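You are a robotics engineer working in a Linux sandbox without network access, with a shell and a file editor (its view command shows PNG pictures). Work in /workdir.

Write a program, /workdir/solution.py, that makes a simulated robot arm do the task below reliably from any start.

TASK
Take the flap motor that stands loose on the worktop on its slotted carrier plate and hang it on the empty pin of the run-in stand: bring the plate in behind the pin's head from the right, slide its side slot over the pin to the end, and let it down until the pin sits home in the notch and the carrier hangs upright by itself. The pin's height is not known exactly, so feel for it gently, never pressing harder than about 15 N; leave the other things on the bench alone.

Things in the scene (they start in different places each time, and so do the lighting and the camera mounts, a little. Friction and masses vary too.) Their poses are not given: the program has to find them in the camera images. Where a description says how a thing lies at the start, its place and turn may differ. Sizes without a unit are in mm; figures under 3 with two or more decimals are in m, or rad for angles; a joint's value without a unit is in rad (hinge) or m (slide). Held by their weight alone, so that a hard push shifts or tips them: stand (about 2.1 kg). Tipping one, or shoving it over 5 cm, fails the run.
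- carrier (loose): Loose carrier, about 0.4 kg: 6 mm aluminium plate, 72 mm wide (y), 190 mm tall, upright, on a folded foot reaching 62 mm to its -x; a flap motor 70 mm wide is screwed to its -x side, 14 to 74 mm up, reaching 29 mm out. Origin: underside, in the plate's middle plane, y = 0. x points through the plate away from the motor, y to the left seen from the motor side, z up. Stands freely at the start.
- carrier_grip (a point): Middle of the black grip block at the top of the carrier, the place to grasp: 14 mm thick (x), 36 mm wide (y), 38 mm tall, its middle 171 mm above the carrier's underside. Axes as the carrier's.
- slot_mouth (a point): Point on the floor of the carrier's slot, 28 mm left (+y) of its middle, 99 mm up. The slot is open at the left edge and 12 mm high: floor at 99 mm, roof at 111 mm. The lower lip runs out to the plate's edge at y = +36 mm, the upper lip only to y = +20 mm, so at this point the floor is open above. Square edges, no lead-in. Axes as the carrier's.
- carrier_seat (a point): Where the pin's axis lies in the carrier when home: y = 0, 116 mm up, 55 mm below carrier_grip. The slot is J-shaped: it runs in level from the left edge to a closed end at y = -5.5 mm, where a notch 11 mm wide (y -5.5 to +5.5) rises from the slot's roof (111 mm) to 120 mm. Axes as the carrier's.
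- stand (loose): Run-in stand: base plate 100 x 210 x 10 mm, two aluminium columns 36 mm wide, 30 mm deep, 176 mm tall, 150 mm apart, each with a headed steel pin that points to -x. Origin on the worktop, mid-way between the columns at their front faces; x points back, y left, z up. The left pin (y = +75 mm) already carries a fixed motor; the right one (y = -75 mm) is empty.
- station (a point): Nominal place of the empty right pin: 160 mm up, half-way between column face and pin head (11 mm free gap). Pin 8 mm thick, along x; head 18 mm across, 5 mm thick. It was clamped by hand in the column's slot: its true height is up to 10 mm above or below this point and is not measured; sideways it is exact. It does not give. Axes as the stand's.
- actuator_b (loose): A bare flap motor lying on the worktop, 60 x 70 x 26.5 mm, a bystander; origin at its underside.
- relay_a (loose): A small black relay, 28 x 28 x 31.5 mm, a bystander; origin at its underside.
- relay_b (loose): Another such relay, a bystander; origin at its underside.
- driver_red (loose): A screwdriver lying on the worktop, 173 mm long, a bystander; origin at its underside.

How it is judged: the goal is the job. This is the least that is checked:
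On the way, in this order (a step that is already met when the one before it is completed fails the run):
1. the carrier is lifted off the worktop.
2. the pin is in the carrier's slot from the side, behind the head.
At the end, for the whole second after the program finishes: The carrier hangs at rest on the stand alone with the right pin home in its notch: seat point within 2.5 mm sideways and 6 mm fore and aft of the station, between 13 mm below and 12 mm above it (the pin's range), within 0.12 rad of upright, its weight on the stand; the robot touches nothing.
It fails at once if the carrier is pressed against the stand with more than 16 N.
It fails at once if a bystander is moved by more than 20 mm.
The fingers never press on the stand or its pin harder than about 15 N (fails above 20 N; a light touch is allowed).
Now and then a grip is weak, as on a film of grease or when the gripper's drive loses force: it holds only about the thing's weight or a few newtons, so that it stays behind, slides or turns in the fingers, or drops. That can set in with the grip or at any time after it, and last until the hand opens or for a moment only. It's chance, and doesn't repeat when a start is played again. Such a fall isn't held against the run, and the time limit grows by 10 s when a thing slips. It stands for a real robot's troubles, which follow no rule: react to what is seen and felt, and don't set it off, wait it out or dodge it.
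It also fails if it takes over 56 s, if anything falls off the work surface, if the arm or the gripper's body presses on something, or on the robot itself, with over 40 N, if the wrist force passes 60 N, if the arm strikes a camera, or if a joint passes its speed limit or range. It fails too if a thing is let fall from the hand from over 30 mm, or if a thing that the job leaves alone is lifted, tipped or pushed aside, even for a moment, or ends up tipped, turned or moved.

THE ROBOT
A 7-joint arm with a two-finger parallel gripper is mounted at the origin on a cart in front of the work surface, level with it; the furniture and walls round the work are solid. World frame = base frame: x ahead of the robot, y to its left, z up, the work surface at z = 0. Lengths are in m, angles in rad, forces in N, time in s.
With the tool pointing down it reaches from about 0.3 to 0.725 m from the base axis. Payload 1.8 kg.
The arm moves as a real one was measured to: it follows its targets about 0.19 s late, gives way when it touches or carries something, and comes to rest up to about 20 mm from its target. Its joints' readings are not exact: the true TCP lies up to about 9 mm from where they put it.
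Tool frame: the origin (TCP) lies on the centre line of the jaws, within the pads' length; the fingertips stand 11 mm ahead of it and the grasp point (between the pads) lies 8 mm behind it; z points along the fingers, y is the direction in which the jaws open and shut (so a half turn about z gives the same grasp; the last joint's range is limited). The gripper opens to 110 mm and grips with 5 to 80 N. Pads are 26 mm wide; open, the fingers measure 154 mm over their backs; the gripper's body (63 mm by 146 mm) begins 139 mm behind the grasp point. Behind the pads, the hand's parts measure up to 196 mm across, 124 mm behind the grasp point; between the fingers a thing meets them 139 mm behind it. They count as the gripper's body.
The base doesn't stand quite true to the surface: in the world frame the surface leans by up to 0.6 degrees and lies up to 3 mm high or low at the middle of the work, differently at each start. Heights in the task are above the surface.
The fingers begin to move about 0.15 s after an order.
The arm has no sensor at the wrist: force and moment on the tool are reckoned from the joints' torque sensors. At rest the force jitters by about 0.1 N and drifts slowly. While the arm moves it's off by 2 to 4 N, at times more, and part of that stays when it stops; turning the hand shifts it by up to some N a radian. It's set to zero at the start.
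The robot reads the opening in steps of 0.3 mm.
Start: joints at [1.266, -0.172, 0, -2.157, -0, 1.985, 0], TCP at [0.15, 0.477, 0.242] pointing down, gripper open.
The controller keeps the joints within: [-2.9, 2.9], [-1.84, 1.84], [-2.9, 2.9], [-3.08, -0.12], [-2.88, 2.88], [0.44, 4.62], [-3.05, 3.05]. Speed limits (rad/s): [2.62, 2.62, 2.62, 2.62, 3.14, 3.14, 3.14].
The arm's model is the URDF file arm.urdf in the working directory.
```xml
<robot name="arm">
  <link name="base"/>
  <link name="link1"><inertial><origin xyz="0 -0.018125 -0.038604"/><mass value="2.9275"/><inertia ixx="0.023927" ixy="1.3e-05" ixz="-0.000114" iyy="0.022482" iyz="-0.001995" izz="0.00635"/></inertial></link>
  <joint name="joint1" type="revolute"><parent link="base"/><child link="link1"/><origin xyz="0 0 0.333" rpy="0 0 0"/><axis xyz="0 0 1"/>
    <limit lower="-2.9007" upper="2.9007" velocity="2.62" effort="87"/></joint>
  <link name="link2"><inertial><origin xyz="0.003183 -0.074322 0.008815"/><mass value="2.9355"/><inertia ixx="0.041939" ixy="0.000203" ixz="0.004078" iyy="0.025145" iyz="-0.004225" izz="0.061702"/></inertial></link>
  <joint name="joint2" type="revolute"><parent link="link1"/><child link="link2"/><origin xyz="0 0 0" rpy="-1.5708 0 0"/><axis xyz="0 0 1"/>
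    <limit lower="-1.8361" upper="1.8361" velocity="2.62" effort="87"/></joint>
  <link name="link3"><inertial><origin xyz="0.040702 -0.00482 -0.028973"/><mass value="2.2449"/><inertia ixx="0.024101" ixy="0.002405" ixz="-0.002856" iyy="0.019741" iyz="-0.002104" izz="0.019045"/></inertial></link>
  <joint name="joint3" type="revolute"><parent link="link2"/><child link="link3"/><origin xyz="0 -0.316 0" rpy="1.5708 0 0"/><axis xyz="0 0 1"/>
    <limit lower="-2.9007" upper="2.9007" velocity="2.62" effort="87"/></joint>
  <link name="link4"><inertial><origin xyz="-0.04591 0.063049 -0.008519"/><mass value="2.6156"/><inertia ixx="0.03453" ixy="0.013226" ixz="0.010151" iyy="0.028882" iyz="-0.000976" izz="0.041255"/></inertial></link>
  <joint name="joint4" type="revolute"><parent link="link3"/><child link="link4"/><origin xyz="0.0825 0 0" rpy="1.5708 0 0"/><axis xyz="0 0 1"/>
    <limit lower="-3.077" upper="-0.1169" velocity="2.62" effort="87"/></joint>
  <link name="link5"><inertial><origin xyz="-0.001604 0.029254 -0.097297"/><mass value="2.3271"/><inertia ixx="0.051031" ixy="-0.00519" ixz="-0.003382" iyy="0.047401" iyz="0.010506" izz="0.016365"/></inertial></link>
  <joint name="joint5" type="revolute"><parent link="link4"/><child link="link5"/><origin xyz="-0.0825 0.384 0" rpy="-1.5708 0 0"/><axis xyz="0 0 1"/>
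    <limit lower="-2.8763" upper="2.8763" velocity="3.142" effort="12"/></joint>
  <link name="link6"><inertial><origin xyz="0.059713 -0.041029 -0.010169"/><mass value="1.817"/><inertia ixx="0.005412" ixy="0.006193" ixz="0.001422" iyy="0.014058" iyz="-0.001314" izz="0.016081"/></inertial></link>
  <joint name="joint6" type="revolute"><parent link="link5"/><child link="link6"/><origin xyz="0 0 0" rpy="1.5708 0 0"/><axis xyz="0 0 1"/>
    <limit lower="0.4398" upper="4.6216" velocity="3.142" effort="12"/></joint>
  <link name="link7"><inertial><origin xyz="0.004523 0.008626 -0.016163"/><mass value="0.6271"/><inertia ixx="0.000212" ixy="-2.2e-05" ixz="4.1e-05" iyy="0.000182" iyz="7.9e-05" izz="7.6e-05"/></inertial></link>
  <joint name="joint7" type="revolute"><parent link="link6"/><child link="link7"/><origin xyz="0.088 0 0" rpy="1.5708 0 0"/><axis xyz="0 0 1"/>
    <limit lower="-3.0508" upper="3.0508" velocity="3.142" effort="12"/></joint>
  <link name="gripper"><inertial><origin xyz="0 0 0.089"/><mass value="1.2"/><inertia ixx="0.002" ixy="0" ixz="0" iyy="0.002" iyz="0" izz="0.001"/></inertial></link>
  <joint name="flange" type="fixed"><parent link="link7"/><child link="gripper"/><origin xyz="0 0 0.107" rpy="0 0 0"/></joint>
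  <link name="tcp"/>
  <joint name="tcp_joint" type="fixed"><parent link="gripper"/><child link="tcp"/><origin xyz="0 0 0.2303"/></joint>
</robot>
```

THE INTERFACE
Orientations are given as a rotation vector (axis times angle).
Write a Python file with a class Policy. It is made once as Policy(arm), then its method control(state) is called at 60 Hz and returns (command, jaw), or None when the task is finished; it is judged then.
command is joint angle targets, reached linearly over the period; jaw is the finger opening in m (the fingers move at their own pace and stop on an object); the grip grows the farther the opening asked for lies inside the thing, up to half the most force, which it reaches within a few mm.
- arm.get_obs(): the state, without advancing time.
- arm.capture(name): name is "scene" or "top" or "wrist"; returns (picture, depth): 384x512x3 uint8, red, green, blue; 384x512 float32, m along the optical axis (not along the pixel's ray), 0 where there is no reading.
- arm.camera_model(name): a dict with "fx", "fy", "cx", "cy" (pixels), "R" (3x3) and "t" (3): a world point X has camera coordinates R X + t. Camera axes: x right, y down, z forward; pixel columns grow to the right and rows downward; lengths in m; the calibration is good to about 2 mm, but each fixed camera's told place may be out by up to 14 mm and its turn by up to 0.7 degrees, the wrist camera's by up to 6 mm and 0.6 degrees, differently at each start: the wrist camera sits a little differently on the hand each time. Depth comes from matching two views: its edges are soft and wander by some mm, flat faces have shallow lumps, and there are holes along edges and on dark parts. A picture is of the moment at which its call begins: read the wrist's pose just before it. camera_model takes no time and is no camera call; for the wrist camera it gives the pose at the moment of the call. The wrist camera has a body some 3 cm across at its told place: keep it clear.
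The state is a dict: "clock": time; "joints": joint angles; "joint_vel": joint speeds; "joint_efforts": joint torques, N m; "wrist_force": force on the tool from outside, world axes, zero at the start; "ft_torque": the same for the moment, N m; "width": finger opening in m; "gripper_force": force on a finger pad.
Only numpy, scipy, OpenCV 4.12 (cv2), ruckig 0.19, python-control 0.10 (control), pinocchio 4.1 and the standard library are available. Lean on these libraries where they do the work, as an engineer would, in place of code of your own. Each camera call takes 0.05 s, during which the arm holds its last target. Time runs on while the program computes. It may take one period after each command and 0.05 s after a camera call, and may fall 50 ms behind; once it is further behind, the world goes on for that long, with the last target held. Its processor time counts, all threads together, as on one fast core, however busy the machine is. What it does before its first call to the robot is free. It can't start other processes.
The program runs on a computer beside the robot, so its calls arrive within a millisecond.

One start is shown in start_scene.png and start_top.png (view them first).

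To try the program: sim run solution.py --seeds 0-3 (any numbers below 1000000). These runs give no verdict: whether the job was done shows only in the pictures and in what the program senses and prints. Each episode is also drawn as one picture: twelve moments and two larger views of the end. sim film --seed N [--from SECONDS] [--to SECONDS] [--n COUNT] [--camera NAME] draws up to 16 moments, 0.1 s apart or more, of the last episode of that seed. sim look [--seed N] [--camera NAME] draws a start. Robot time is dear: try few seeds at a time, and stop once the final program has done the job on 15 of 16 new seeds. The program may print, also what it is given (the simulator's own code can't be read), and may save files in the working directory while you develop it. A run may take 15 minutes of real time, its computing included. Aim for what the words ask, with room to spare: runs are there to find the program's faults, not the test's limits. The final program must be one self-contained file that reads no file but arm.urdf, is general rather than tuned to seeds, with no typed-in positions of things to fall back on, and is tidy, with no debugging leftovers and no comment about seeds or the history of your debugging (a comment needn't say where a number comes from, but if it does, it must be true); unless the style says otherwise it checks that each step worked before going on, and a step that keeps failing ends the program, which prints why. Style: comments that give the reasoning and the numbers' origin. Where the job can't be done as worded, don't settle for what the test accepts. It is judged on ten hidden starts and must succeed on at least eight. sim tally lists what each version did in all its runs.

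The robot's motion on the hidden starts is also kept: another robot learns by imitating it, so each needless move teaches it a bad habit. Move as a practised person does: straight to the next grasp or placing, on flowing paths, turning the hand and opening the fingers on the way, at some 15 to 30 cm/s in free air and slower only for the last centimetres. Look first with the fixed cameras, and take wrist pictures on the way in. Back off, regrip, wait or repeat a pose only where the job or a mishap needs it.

View /workdir/start_scene.png

View /workdir/start_top.png

```bash
cd /workdir; ls -la; sim --help; sim run --help; sim film --help; sim look --help; nproc; python3 -V
```

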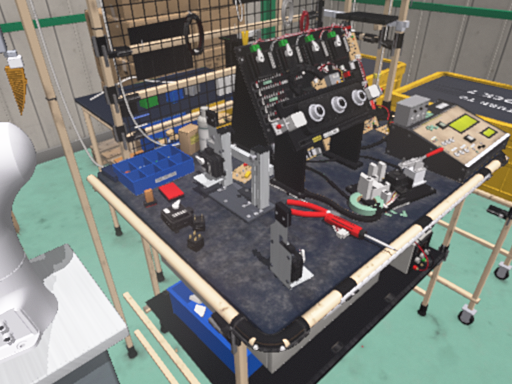

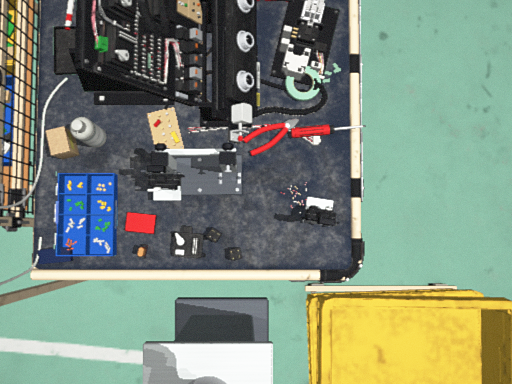

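```text
total 688
drwxr-xr-x  3 agent agent   4096 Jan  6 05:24 .
drwxr-xr-x 23 root  root    4096 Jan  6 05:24 ..
-rw-r--r--  1 agent agent   3548 Jan  1  1970 arm.urdf
drwxr-xr-x  2 agent agent   4096 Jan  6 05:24 pics
-rw-r--r--  1 agent agent 332682 Jan  1  1970 start_scene.png
-rw-r--r--  1 agent agent 349504 Jan  1  1970 start_top.png
usage: sim [-h] {run,look,film,tally} ...

positional arguments:
  {run,look,film,tally}

options:
  -h, --help            show this help message and exit
usage: sim run [-h] [--seeds SEEDS] [--film] program

positional arguments:
  program

options:
  -h, --help     show this help message and exit
  --seeds SEEDS
  --film
usage: sim film [-h] [--seed SEED] [--from START] [--to STOP] [--n N]
                [--camera CAMERA]

options:
  -h, --help       show this help message and exit
  --seed SEED
  --from START
  --to STOP
  --n N
  --camera CAMERA
usage: sim look [-h] [--seed SEED] [--camera CAMERA]

options:
  -h, --help       show this help message and exit
  --seed SEED
  --camera CAMERA
4
Python 3.13.15
```

```bash
cd /workdir; mkdir -p data dev; cat > dev/cap.py <<'E'
import numpy as np, pickle, time, os
class Policy:
    def __init__(s, arm):
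        s.arm=arm
    def control(s, st):
        d={'st':st}
        for n in ('scene','top','wrist'):
            m=s.arm.camera_model(n); p,z=s.arm.capture(n); d[n]=(p,z,m)
        k=len([f for f in os.listdir('data') if f.startswith('cap')])
        name='data/cap_%d_%d.pkl'%(time.time()*1000,os.getpid())
        pickle.dump(d,open(name,'wb'))
        print(name,st,{n:d[n][2] for n in ('scene','top','wrist')})
        return None
E
time sim run dev/cap.py --seeds 0-5; ls data pics; sim tally
```

```text
seed 0: ran (1.45 s)
  peaks (forces smoothed over 0.04 s; joint_speed as a share of its limit): {'wrist_N': 0.04, 'joint_speed': 0.0}
  printed:
    data/cap_1799213289425_920.pkl {'clock': 0.0, 'joints': array([ 1.26599855e+00, -1.68925971e-01,  3.08755903e-06, -2.15768265e+00,
            1.33885159e-07,  1.98537687e+00,  3.21687821e-06]), 'joint_vel': array([-3.82197340e-03, -1.27899297e-03, -2.82589213e-03,  8.36118798e-05,
            1.82756415e-03,  5.48838764e-03,  2.35819027e-04]), 'joint_efforts': array([ -0.10539597, -27.59069186,  -0.20773002,  25.44357567,
             0.73742006,   2.70316466,   0.04628143]), 'wrist_force': array([0., 0., 0.]), 'ft_torque': array([-0.00370277, -0.00239509, -0.00556955]), 'gripper_force': 0.0, 'width': 0.110593} {'scene': {'fx': 382.13879855132296, 'fy': 382.13879855132296, 'cx': 249.91651830520698, 'cy': 191.09632462863672, 'R': array([[ 0.737733  , -0.67404413, -0.03761027],
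           [-0.39504487, -0.38585295, -0.83370082],
           [ 0.54743911,  0.62990635, -0.55093413]]), 't': array([-0.44765092,  0.2607896 ,  0.73841361])}, 'top': {'fx': 575.8876357908529, 'fy': 575.8876357908529, 'cx': 253.22292278481513, 'cy': 189.6520228230733, 'R': array([[-0.00301477, -0.99998537, -0.00449026],
           [-0.99629913,  0.00338932, -0.08588692],
           [ 0.08590088,  0.00421471, -0.99629477]]), 't': array([-0.08248905,  0.54375696,  1.39627572])}, 'wrist': {'fx': 364.6341383194946, 'fy': 364.6341383194946, 'cx': 254.1360354040824, 'cy': 190.9902853520972, 'R': array([[ 9.53813012e-01, -3.00399536e-01, -9.25959121e-04],
           [-2.93215288e-01, -9.31663269e-01,  2.14542183e-01],
           [-6.53110542e-02, -2.04361620e-01, -9.76714285e-01]]), 't': array([-0.00455463,  0.46030061,  0.56208052])}}
seed 1: ran (1.45 s)
  peaks (forces smoothed over 0.04 s; joint_speed as a share of its limit): {'wrist_N': 0.03, 'joint_speed': 0.0}
  printed:
    data/cap_1799213289373_922.pkl {'clock': 0.0, 'joints': array([ 1.26600043e+00, -1.68894925e-01,  2.94355724e-07, -2.15767061e+00,
            5.00843905e-07,  1.98538423e+00, -8.24938346e-07]), 'joint_vel': array([-0.00315779,  0.00018457,  0.00418117,  0.00323817,  0.0022513 ,
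            0.00290862,  0.00151026]), 'joint_efforts': array([ -0.26255139, -27.29269033,  -0.3737792 ,  25.56609181,
             0.78138131,   2.75126601,   0.04511392]), 'wrist_force': array([0., 0., 0.]), 'ft_torque': array([ 0.00549609, -0.01257479,  0.00372038]), 'gripper_force': 0.0, 'width': 0.110593} {'scene': {'fx': 382.13879855132296, 'fy': 382.13879855132296, 'cx': 249.91651830520698, 'cy': 191.09632462863672, 'R': array([[ 0.74245675, -0.66981475, -0.01030371],
           [-0.3775475 , -0.40568825, -0.83239109],
           [ 0.55336774,  0.62190453, -0.55409286]]), 't': array([-0.46340573,  0.26498292,  0.70574206])}, 'top': {'fx': 575.8876357908529, 'fy': 575.8876357908529, 'cx': 253.22292278481513, 'cy': 189.6520228230733, 'R': array([[-1.89903408e-02, -9.99819324e-01,  8.28406650e-04],
           [-9.98361683e-01,  1.89179122e-02, -5.40005849e-02],
           [ 5.39751566e-02, -1.85253897e-03, -9.98540560e-01]]), 't': array([-0.08223766,  0.50089826,  1.39947764])}, 'wrist': {'fx': 364.6341383194946, 'fy': 364.6341383194946, 'cx': 254.1360354040824, 'cy': 190.9902853520972, 'R': array([[ 9.53812992e-01, -3.00399597e-01, -9.26157363e-04],
           [-2.93214479e-01, -9.31660673e-01,  2.14554561e-01],
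           [-6.53149681e-02, -2.04373365e-01, -9.76711566e-01]]), 't': array([-0.00455362,  0.46030218,  0.56207823])}}
seed 2: ran (1.45 s)
  peaks (forces smoothed over 0.04 s; joint_speed as a share of its limit): {'wrist_N': 0.08, 'joint_speed': 0.0}
  printed:
    data/cap_1799213289333_923.pkl {'clock': 0.0, 'joints': array([ 1.26600329e+00, -1.68930340e-01,  1.59718952e-06, -2.15768601e+00,
           -1.55036357e-06,  1.98538336e+00,  5.37291172e-07]), 'joint_vel': array([ 0.00235716,  0.0012554 ,  0.00216087, -0.00300681,  0.00171795,
            0.00082524,  0.00028635]), 'joint_efforts': array([-6.63640741e-02, -2.76405675e+01, -2.19175740e-01,  2.54302432e+01,
            7.55073783e-01,  2.70109145e+00, -1.61012783e-02]), 'wrist_force': array([0., 0., 0.]), 'ft_torque': array([ 0.00138417,  0.00722131, -0.00393299]), 'gripper_force': 0.0, 'width': 0.110593} {'scene': {'fx': 382.13879855132296, 'fy': 382.13879855132296, 'cx': 249.91651830520698, 'cy': 191.09632462863672, 'R': array([[ 0.7459854 , -0.66594748, -0.00444312],
           [-0.37095431, -0.40997865, -0.83325291],
           [ 0.55308109,  0.6232427 , -0.55287417]]), 't': array([-0.45284182,  0.23922026,  0.73392712])}, 'top': {'fx': 575.8876357908529, 'fy': 575.8876357908529, 'cx': 253.22292278481513, 'cy': 189.6520228230733, 'R': array([[-0.03059985, -0.99942677, -0.014484  ],
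           [-0.9955698 ,  0.0317643 , -0.08849743],
           [ 0.08890678,  0.01171183, -0.99597109]]), 't': array([-0.07785455,  0.53293556,  1.42047795])}, 'wrist': {'fx': 364.6341383194946, 'fy': 364.6341383194946, 'cx': 254.1360354040824, 'cy': 190.9902853520972, 'R': array([[ 9.53812945e-01, -3.00399747e-01, -9.26022231e-04],
           [-2.93215664e-01, -9.31663783e-01,  2.14539434e-01],
           [-6.53103332e-02, -2.04358966e-01, -9.76714889e-01]]), 't': array([-0.00455217,  0.46030236,  0.56207818])}}
seed 3: ran (1.45 s)
  peaks (forces smoothed over 0.04 s; joint_speed as a share of its limit): {'wrist_N': 0.07, 'joint_speed': 0.0}
  printed:
    data/cap_1799213289413_925.pkl {'clock': 0.0, 'joints': array([ 1.26600129e+00, -1.68924636e-01, -2.10826255e-05, -2.15768225e+00,
            3.35538511e-06,  1.98538060e+00,  1.27516553e-06]), 'joint_vel': array([ 2.40432093e-04,  2.37852095e-03, -6.91766913e-04, -1.78926343e-03,
           -3.29429950e-05, -2.07727910e-03, -4.76766367e-05]), 'joint_efforts': array([  0.23631877, -27.57421318,   0.09687964,  25.38637032,
             0.7696588 ,   2.73855614,   0.05683506]), 'wrist_force': array([0., 0., 0.]), 'ft_torque': array([-0.00365788, -0.00508512, -0.00777603]), 'gripper_force': 0.0, 'width': 0.110593} {'scene': {'fx': 382.13879855132296, 'fy': 382.13879855132296, 'cx': 249.91651830520698, 'cy': 191.09632462863672, 'R': array([[ 0.77035385, -0.63685768,  0.03110055],
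           [-0.3277152 , -0.43730746, -0.83747533],
           [ 0.5469531 ,  0.63496022, -0.54558943]]), 't': array([-0.45098624,  0.23330791,  0.72412116])}, 'top': {'fx': 575.8876357908529, 'fy': 575.8876357908529, 'cx': 253.22292278481513, 'cy': 189.6520228230733, 'R': array([[-1.21787309e-02, -9.99923967e-01, -1.93353580e-03],
           [-9.96750688e-01,  1.22940119e-02, -7.96047946e-02],
           [ 7.96225129e-02,  9.57767769e-04, -9.96824628e-01]]), 't': array([-0.09760915,  0.51988685,  1.41470666])}, 'wrist': {'fx': 364.6341383194946, 'fy': 364.6341383194946, 'cx': 254.1360354040824, 'cy': 190.9902853520972, 'R': array([[ 9.53806895e-01, -3.00418944e-01, -9.29662025e-04],
           [-2.93233528e-01, -9.31657665e-01,  2.14541591e-01],
           [-6.53184849e-02, -2.04358641e-01, -9.76714411e-01]]), 't': array([-0.00455266,  0.46030177,  0.56208024])}}
seed 4: ran (1.45 s)
  peaks (forces smoothed over 0.04 s; joint_speed as a share of its limit): {'wrist_N': 0.06, 'joint_speed': 0.0}
  printed:
    data/cap_1799213292406_965.pkl {'clock': 0.0, 'joints': array([ 1.26600093e+00, -1.68893040e-01,  1.12517294e-06, -2.15766609e+00,
            9.09824749e-07,  1.98538306e+00, -3.12611666e-06]), 'joint_vel': array([-0.00112651, -0.00171059, -0.00171901,  0.0004589 ,  0.00135931,
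           -0.0004998 ,  0.00024924]), 'joint_efforts': array([ -0.1791085 , -27.3802398 ,  -0.36746354,  25.51063702,
             0.72277954,   2.81027933,  -0.0304978 ]), 'wrist_force': array([0., 0., 0.]), 'ft_torque': array([ 0.01444334, -0.01037381,  0.01551049]), 'gripper_force': 0.0, 'width': 0.110593} {'scene': {'fx': 382.13879855132296, 'fy': 382.13879855132296, 'cx': 249.91651830520698, 'cy': 191.09632462863672, 'R': array([[ 0.74152007, -0.6709268 , -0.00228104],
           [-0.39664096, -0.4356274 , -0.80802519],
           [ 0.54113208,  0.60007165, -0.58914352]]), 't': array([-0.45577668,  0.25687697,  0.73295669])}, 'top': {'fx': 575.8876357908529, 'fy': 575.8876357908529, 'cx': 253.22292278481513, 'cy': 189.6520228230733, 'R': array([[-0.0380813 , -0.99925301,  0.00657493],
           [-0.99587202,  0.03740828, -0.08270151],
           [ 0.08239378, -0.00969717, -0.99655267]]), 't': array([-0.0834893 ,  0.54245686,  1.37984362])}, 'wrist': {'fx': 364.6341383194946, 'fy': 364.6341383194946, 'cx': 254.1360354040824, 'cy': 190.9902853520972, 'R': array([[ 9.53813043e-01, -3.00399438e-01, -9.25914339e-04],
           [-2.93214310e-01, -9.31660510e-01,  2.14555500e-01],
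           [-6.53149895e-02, -2.04374343e-01, -9.76711360e-01]]), 't': array([-0.00455398,  0.4603017 ,  0.56207812])}}
seed 5: ran (1.45 s)
  peaks (forces smoothed over 0.04 s; joint_speed as a share of its limit): {'wrist_N': 0.05, 'joint_speed': 0.0}
  printed:
    data/cap_1799213292347_968.pkl {'clock': 0.0, 'joints': array([ 1.26600134e+00, -1.68936067e-01,  4.34018447e-07, -2.15769144e+00,
            1.35769044e-06,  1.98537791e+00, -3.81456492e-06]), 'joint_vel': array([-0.00170008, -0.00373764,  0.00074375, -0.00039565,  0.00144924,
           -0.00492489, -0.00213163]), 'joint_efforts': array([ -0.08428794, -27.7298477 ,  -0.23039199,  25.34412084,
             0.71250614,   2.68373698,   0.07001142]), 'wrist_force': array([0., 0., 0.]), 'ft_torque': array([-0.00122063,  0.00326724,  0.00523741]), 'gripper_force': 0.0, 'width': 0.110593} {'scene': {'fx': 382.13879855132296, 'fy': 382.13879855132296, 'cx': 249.91651830520698, 'cy': 191.09632462863672, 'R': array([[ 0.72981982, -0.68341389, -0.01756361],
           [-0.37337019, -0.37693872, -0.84765081],
           [ 0.57267594,  0.62519009, -0.53026372]]), 't': array([-0.45265532,  0.28426343,  0.69277212])}, 'top': {'fx': 575.8876357908529, 'fy': 575.8876357908529, 'cx': 253.22292278481513, 'cy': 189.6520228230733, 'R': array([[-0.02522114, -0.99966077, -0.00649983],
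           [-0.99508922,  0.02572727, -0.09558012],
           [ 0.09571492,  0.00405728, -0.99540052]]), 't': array([-0.08721293,  0.53147741,  1.4046745 ])}, 'wrist': {'fx': 364.6341383194946, 'fy': 364.6341383194946, 'cx': 254.1360354040824, 'cy': 190.9902853520972, 'R': array([[ 9.53813064e-01, -3.00399369e-01, -9.26114362e-04],
           [-2.93215366e-01, -9.31664188e-01,  2.14538087e-01],
           [-6.53099334e-02, -2.04357679e-01, -9.76715185e-01]]), 't': array([-0.00455269,  0.46030189,  0.56207905])}}
6 run
data:
cap_1799213289333_923.pkl
cap_1799213289373_922.pkl
cap_1799213289413_925.pkl
cap_1799213289425_920.pkl
cap_1799213292347_968.pkl
cap_1799213292406_965.pkl

pics:
version 1, dev/cap.py: 6 runs, on seeds 0-5; peak wrist force 0 N, highest fall 0 mm, largest shift of a thing to be left alone 0 mm
The program as it stands hasn't run.

real	0m7.907s
user	0m0.016s
sys	0m0.008s
```

```bash
cd /workdir; mv data/cap*_920.pkl data/s0.pkl; mv data/cap*_922.pkl data/s1.pkl; mv data/cap*_923.pkl data/s2.pkl; mv data/cap*_925.pkl data/s3.pkl; mv data/cap*_965.pkl data/s4.pkl; mv data/cap*_968.pkl data/s5.pkl
cat > dev/v.py <<'E'
import pickle,numpy as np,cv2
def cloud(z,m):
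    v,u=np.mgrid[:384,:512]
    P=np.stack([(u-m['cx'])/m['fx']*z,(v-m['cy'])/m['fy']*z,z],-1)
    return (P-m['t'])@m['R']
if __name__=='__main__':
  rows=[];rows2=[]
  for s in range(6):
    d=pickle.load(open(f'data/s{s}.pkl','rb'))
    p,z,m=d['top']; W=cloud(z,m)
    h=cv2.applyColorMap(np.clip(W[...,2]/0.22*255,0,255).astype('u1'),cv2.COLORMAP_JET); h[z==0]=0
    a=np.hstack([p[100:290,100:380,::-1],h[100:290,100:380]])
    p,z,m=d['scene']; W=cloud(z,m)
    h=cv2.applyColorMap(np.clip(W[...,2]/0.22*255,0,255).astype('u1'),cv2.COLORMAP_JET); h[z==0]=0
    b=np.hstack([p[120:310,120:400,::-1],h[120:310,120:400]])
    rows.append(np.hstack([a,b]))
    if s==0: print([ (n,-d[n][2]['R'].T@d[n][2]['t']) for n in ('top','scene','wrist')])
  cv2.imwrite('pics/a.png',cv2.resize(np.vstack(rows),None,fx=1.6,fy=1.6))
  d=pickle.load(open(f'data/s0.pkl','rb'))
  cv2.imwrite('pics/b.png',np.hstack([cv2.resize(d['scene'][0][120:310,160:350,::-1],None,fx=5,fy=5,interpolation=cv2.INTER_CUBIC)[:950],cv2.resize(d['wrist'][0][...,::-1],(1000,950))]))
E
python3 dev/v.py
```

View /workdir/pics/a.png

View /workdir/pics/b.png

```text
[('top', array([ 0.42155458, -0.0902157 ,  1.43743342])), ('scene', array([ 0.02903395, -0.66624146,  0.60740149])), ('wrist', array([0.17602151, 0.54234465, 0.45023396]))]
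```

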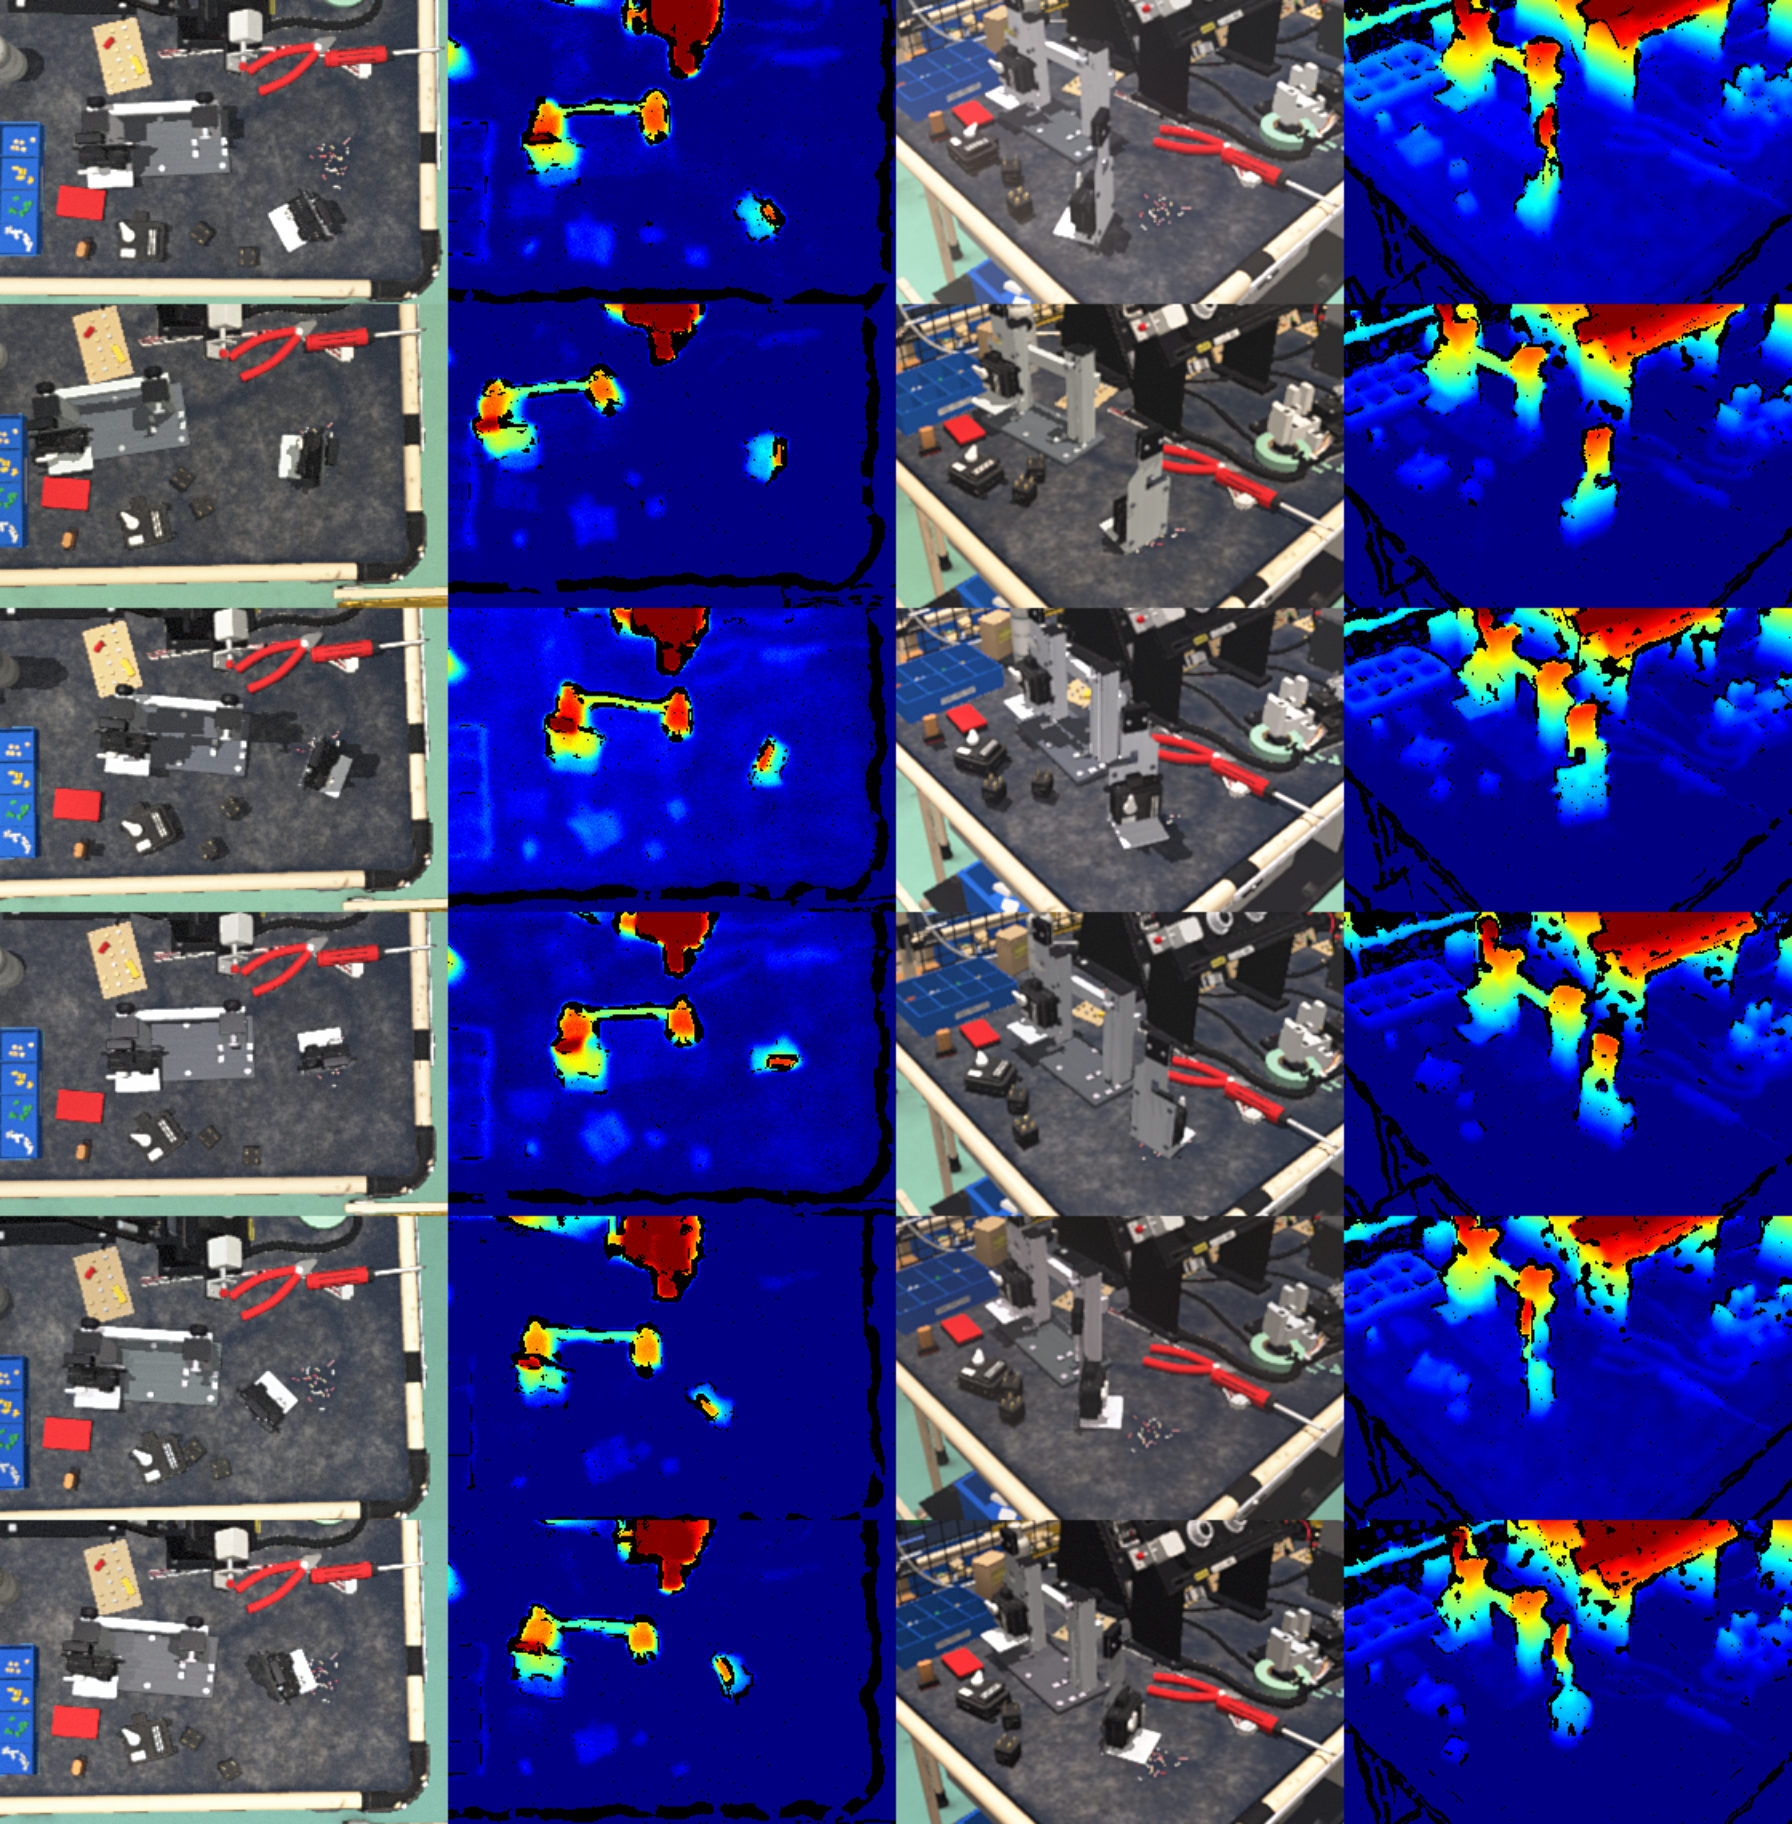

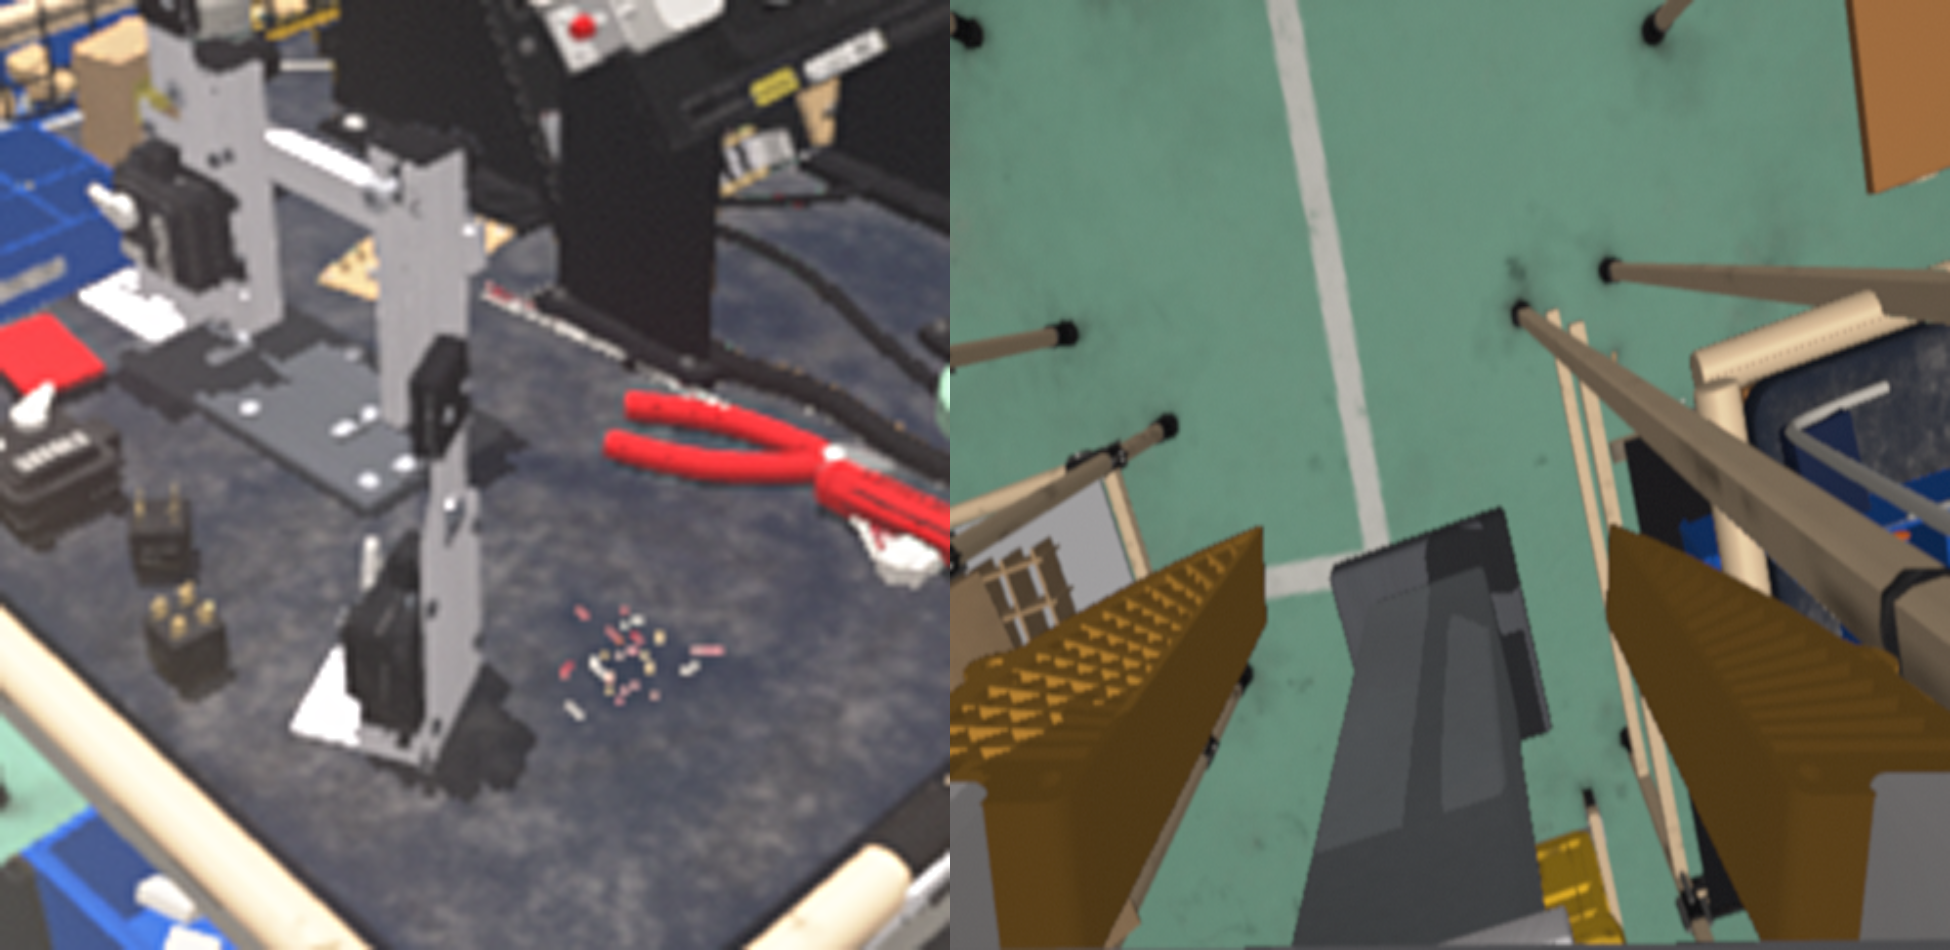

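```bash
cd /workdir; cat > dev/m.py <<'E'
import pickle,numpy as np,cv2,sys
sys.path.insert(0,'dev')
from v import cloud
import pinocchio as pin
np.set_printoptions(precision=4,suppress=True)
M=pin.buildModelFromUrdf('arm.urdf');D=M.createData();f=M.getFrameId('tcp')
ims=[]
for s in (0,1):
  d=pickle.load(open(f'data/s{s}.pkl','rb'))
  pin.framesForwardKinematics(M,D,d['st']['joints']);T=D.oMf[f]
  m=d['wrist'][2]; c=-m['R'].T@m['t']
  print(T.translation,T.rotation,T.rotation.T@(c-T.translation),T.rotation.T@m['R'].T,sep='\n')
  P=np.vstack([cloud(d[n][1],d[n][2])[d[n][1]>0] for n in ('top','scene','wrist')])
  P=P[np.argsort(P[:,2])]; P=P[(P[:,2]>-0.05)]
  im=np.zeros((700,700),'u1')
  r=((1.1-P[:,0])*500).astype(int);c=((0.7-P[:,1])*500).astype(int);k=(r>=0)&(r<700)&(c>=0)&(c<700)
  im[r[k],c[k]]=np.clip(20+P[k,2]/0.7*235,1,255)
  im=cv2.dilate(im,np.ones((2,2)))
  o=cv2.applyColorMap(im,cv2.COLORMAP_JET);o[im==0]=0
  for x in np.arange(-.2,1.1,.1):
    cv2.line(o,(0,int((1.1-x)*500)),(700,int((1.1-x)*500)),(90,90,90));cv2.putText(o,'%.1f'%x,(0,int((1.1-x)*500)),0,.4,(255,255,255))
  for y in np.arange(-.6,.7,.1):
    cv2.line(o,(int((.7-y)*500),0),(int((.7-y)*500),700),(90,90,90));cv2.putText(o,'%.1f'%y,(int((.7-y)*500),690),0,.4,(255,255,255))
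  ims.append(o)
cv2.imwrite('pics/a.png',cv2.resize(np.hstack(ims),None,fx=1.4,fy=1.4))
d=pickle.load(open(f'data/s0.pkl','rb'))
cv2.imwrite('pics/b.png',np.hstack([cv2.resize(d[n][0][...,::-1],None,fx=1.9,fy=1.9,interpolation=cv2.INTER_CUBIC) for n in ('scene','top')]))
E
python3 dev/m.py
```

View /workdir/pics/a.png

View /workdir/pics/b.png

```text
[0.1499 0.4765 0.2403]
[[ 0.3001  0.9539 -0.001 ]
 [ 0.9539 -0.3001 -0.0032]
 [-0.0034 -0.     -1.    ]]
[ 0.07    0.0052 -0.2102]
[[-0.0003 -0.9774 -0.2112]
 [ 1.     -0.0001 -0.001 ]
 [ 0.0009 -0.2112  0.9774]]
[0.1499 0.4765 0.2403]
[[ 0.3001  0.9539 -0.001 ]
 [ 0.9539 -0.3001 -0.0032]
 [-0.0034 -0.     -1.    ]]
[ 0.07    0.0052 -0.2102]
[[-0.0003 -0.9774 -0.2112]
 [ 1.     -0.0001 -0.001 ]
 [ 0.0009 -0.2112  0.9774]]
```

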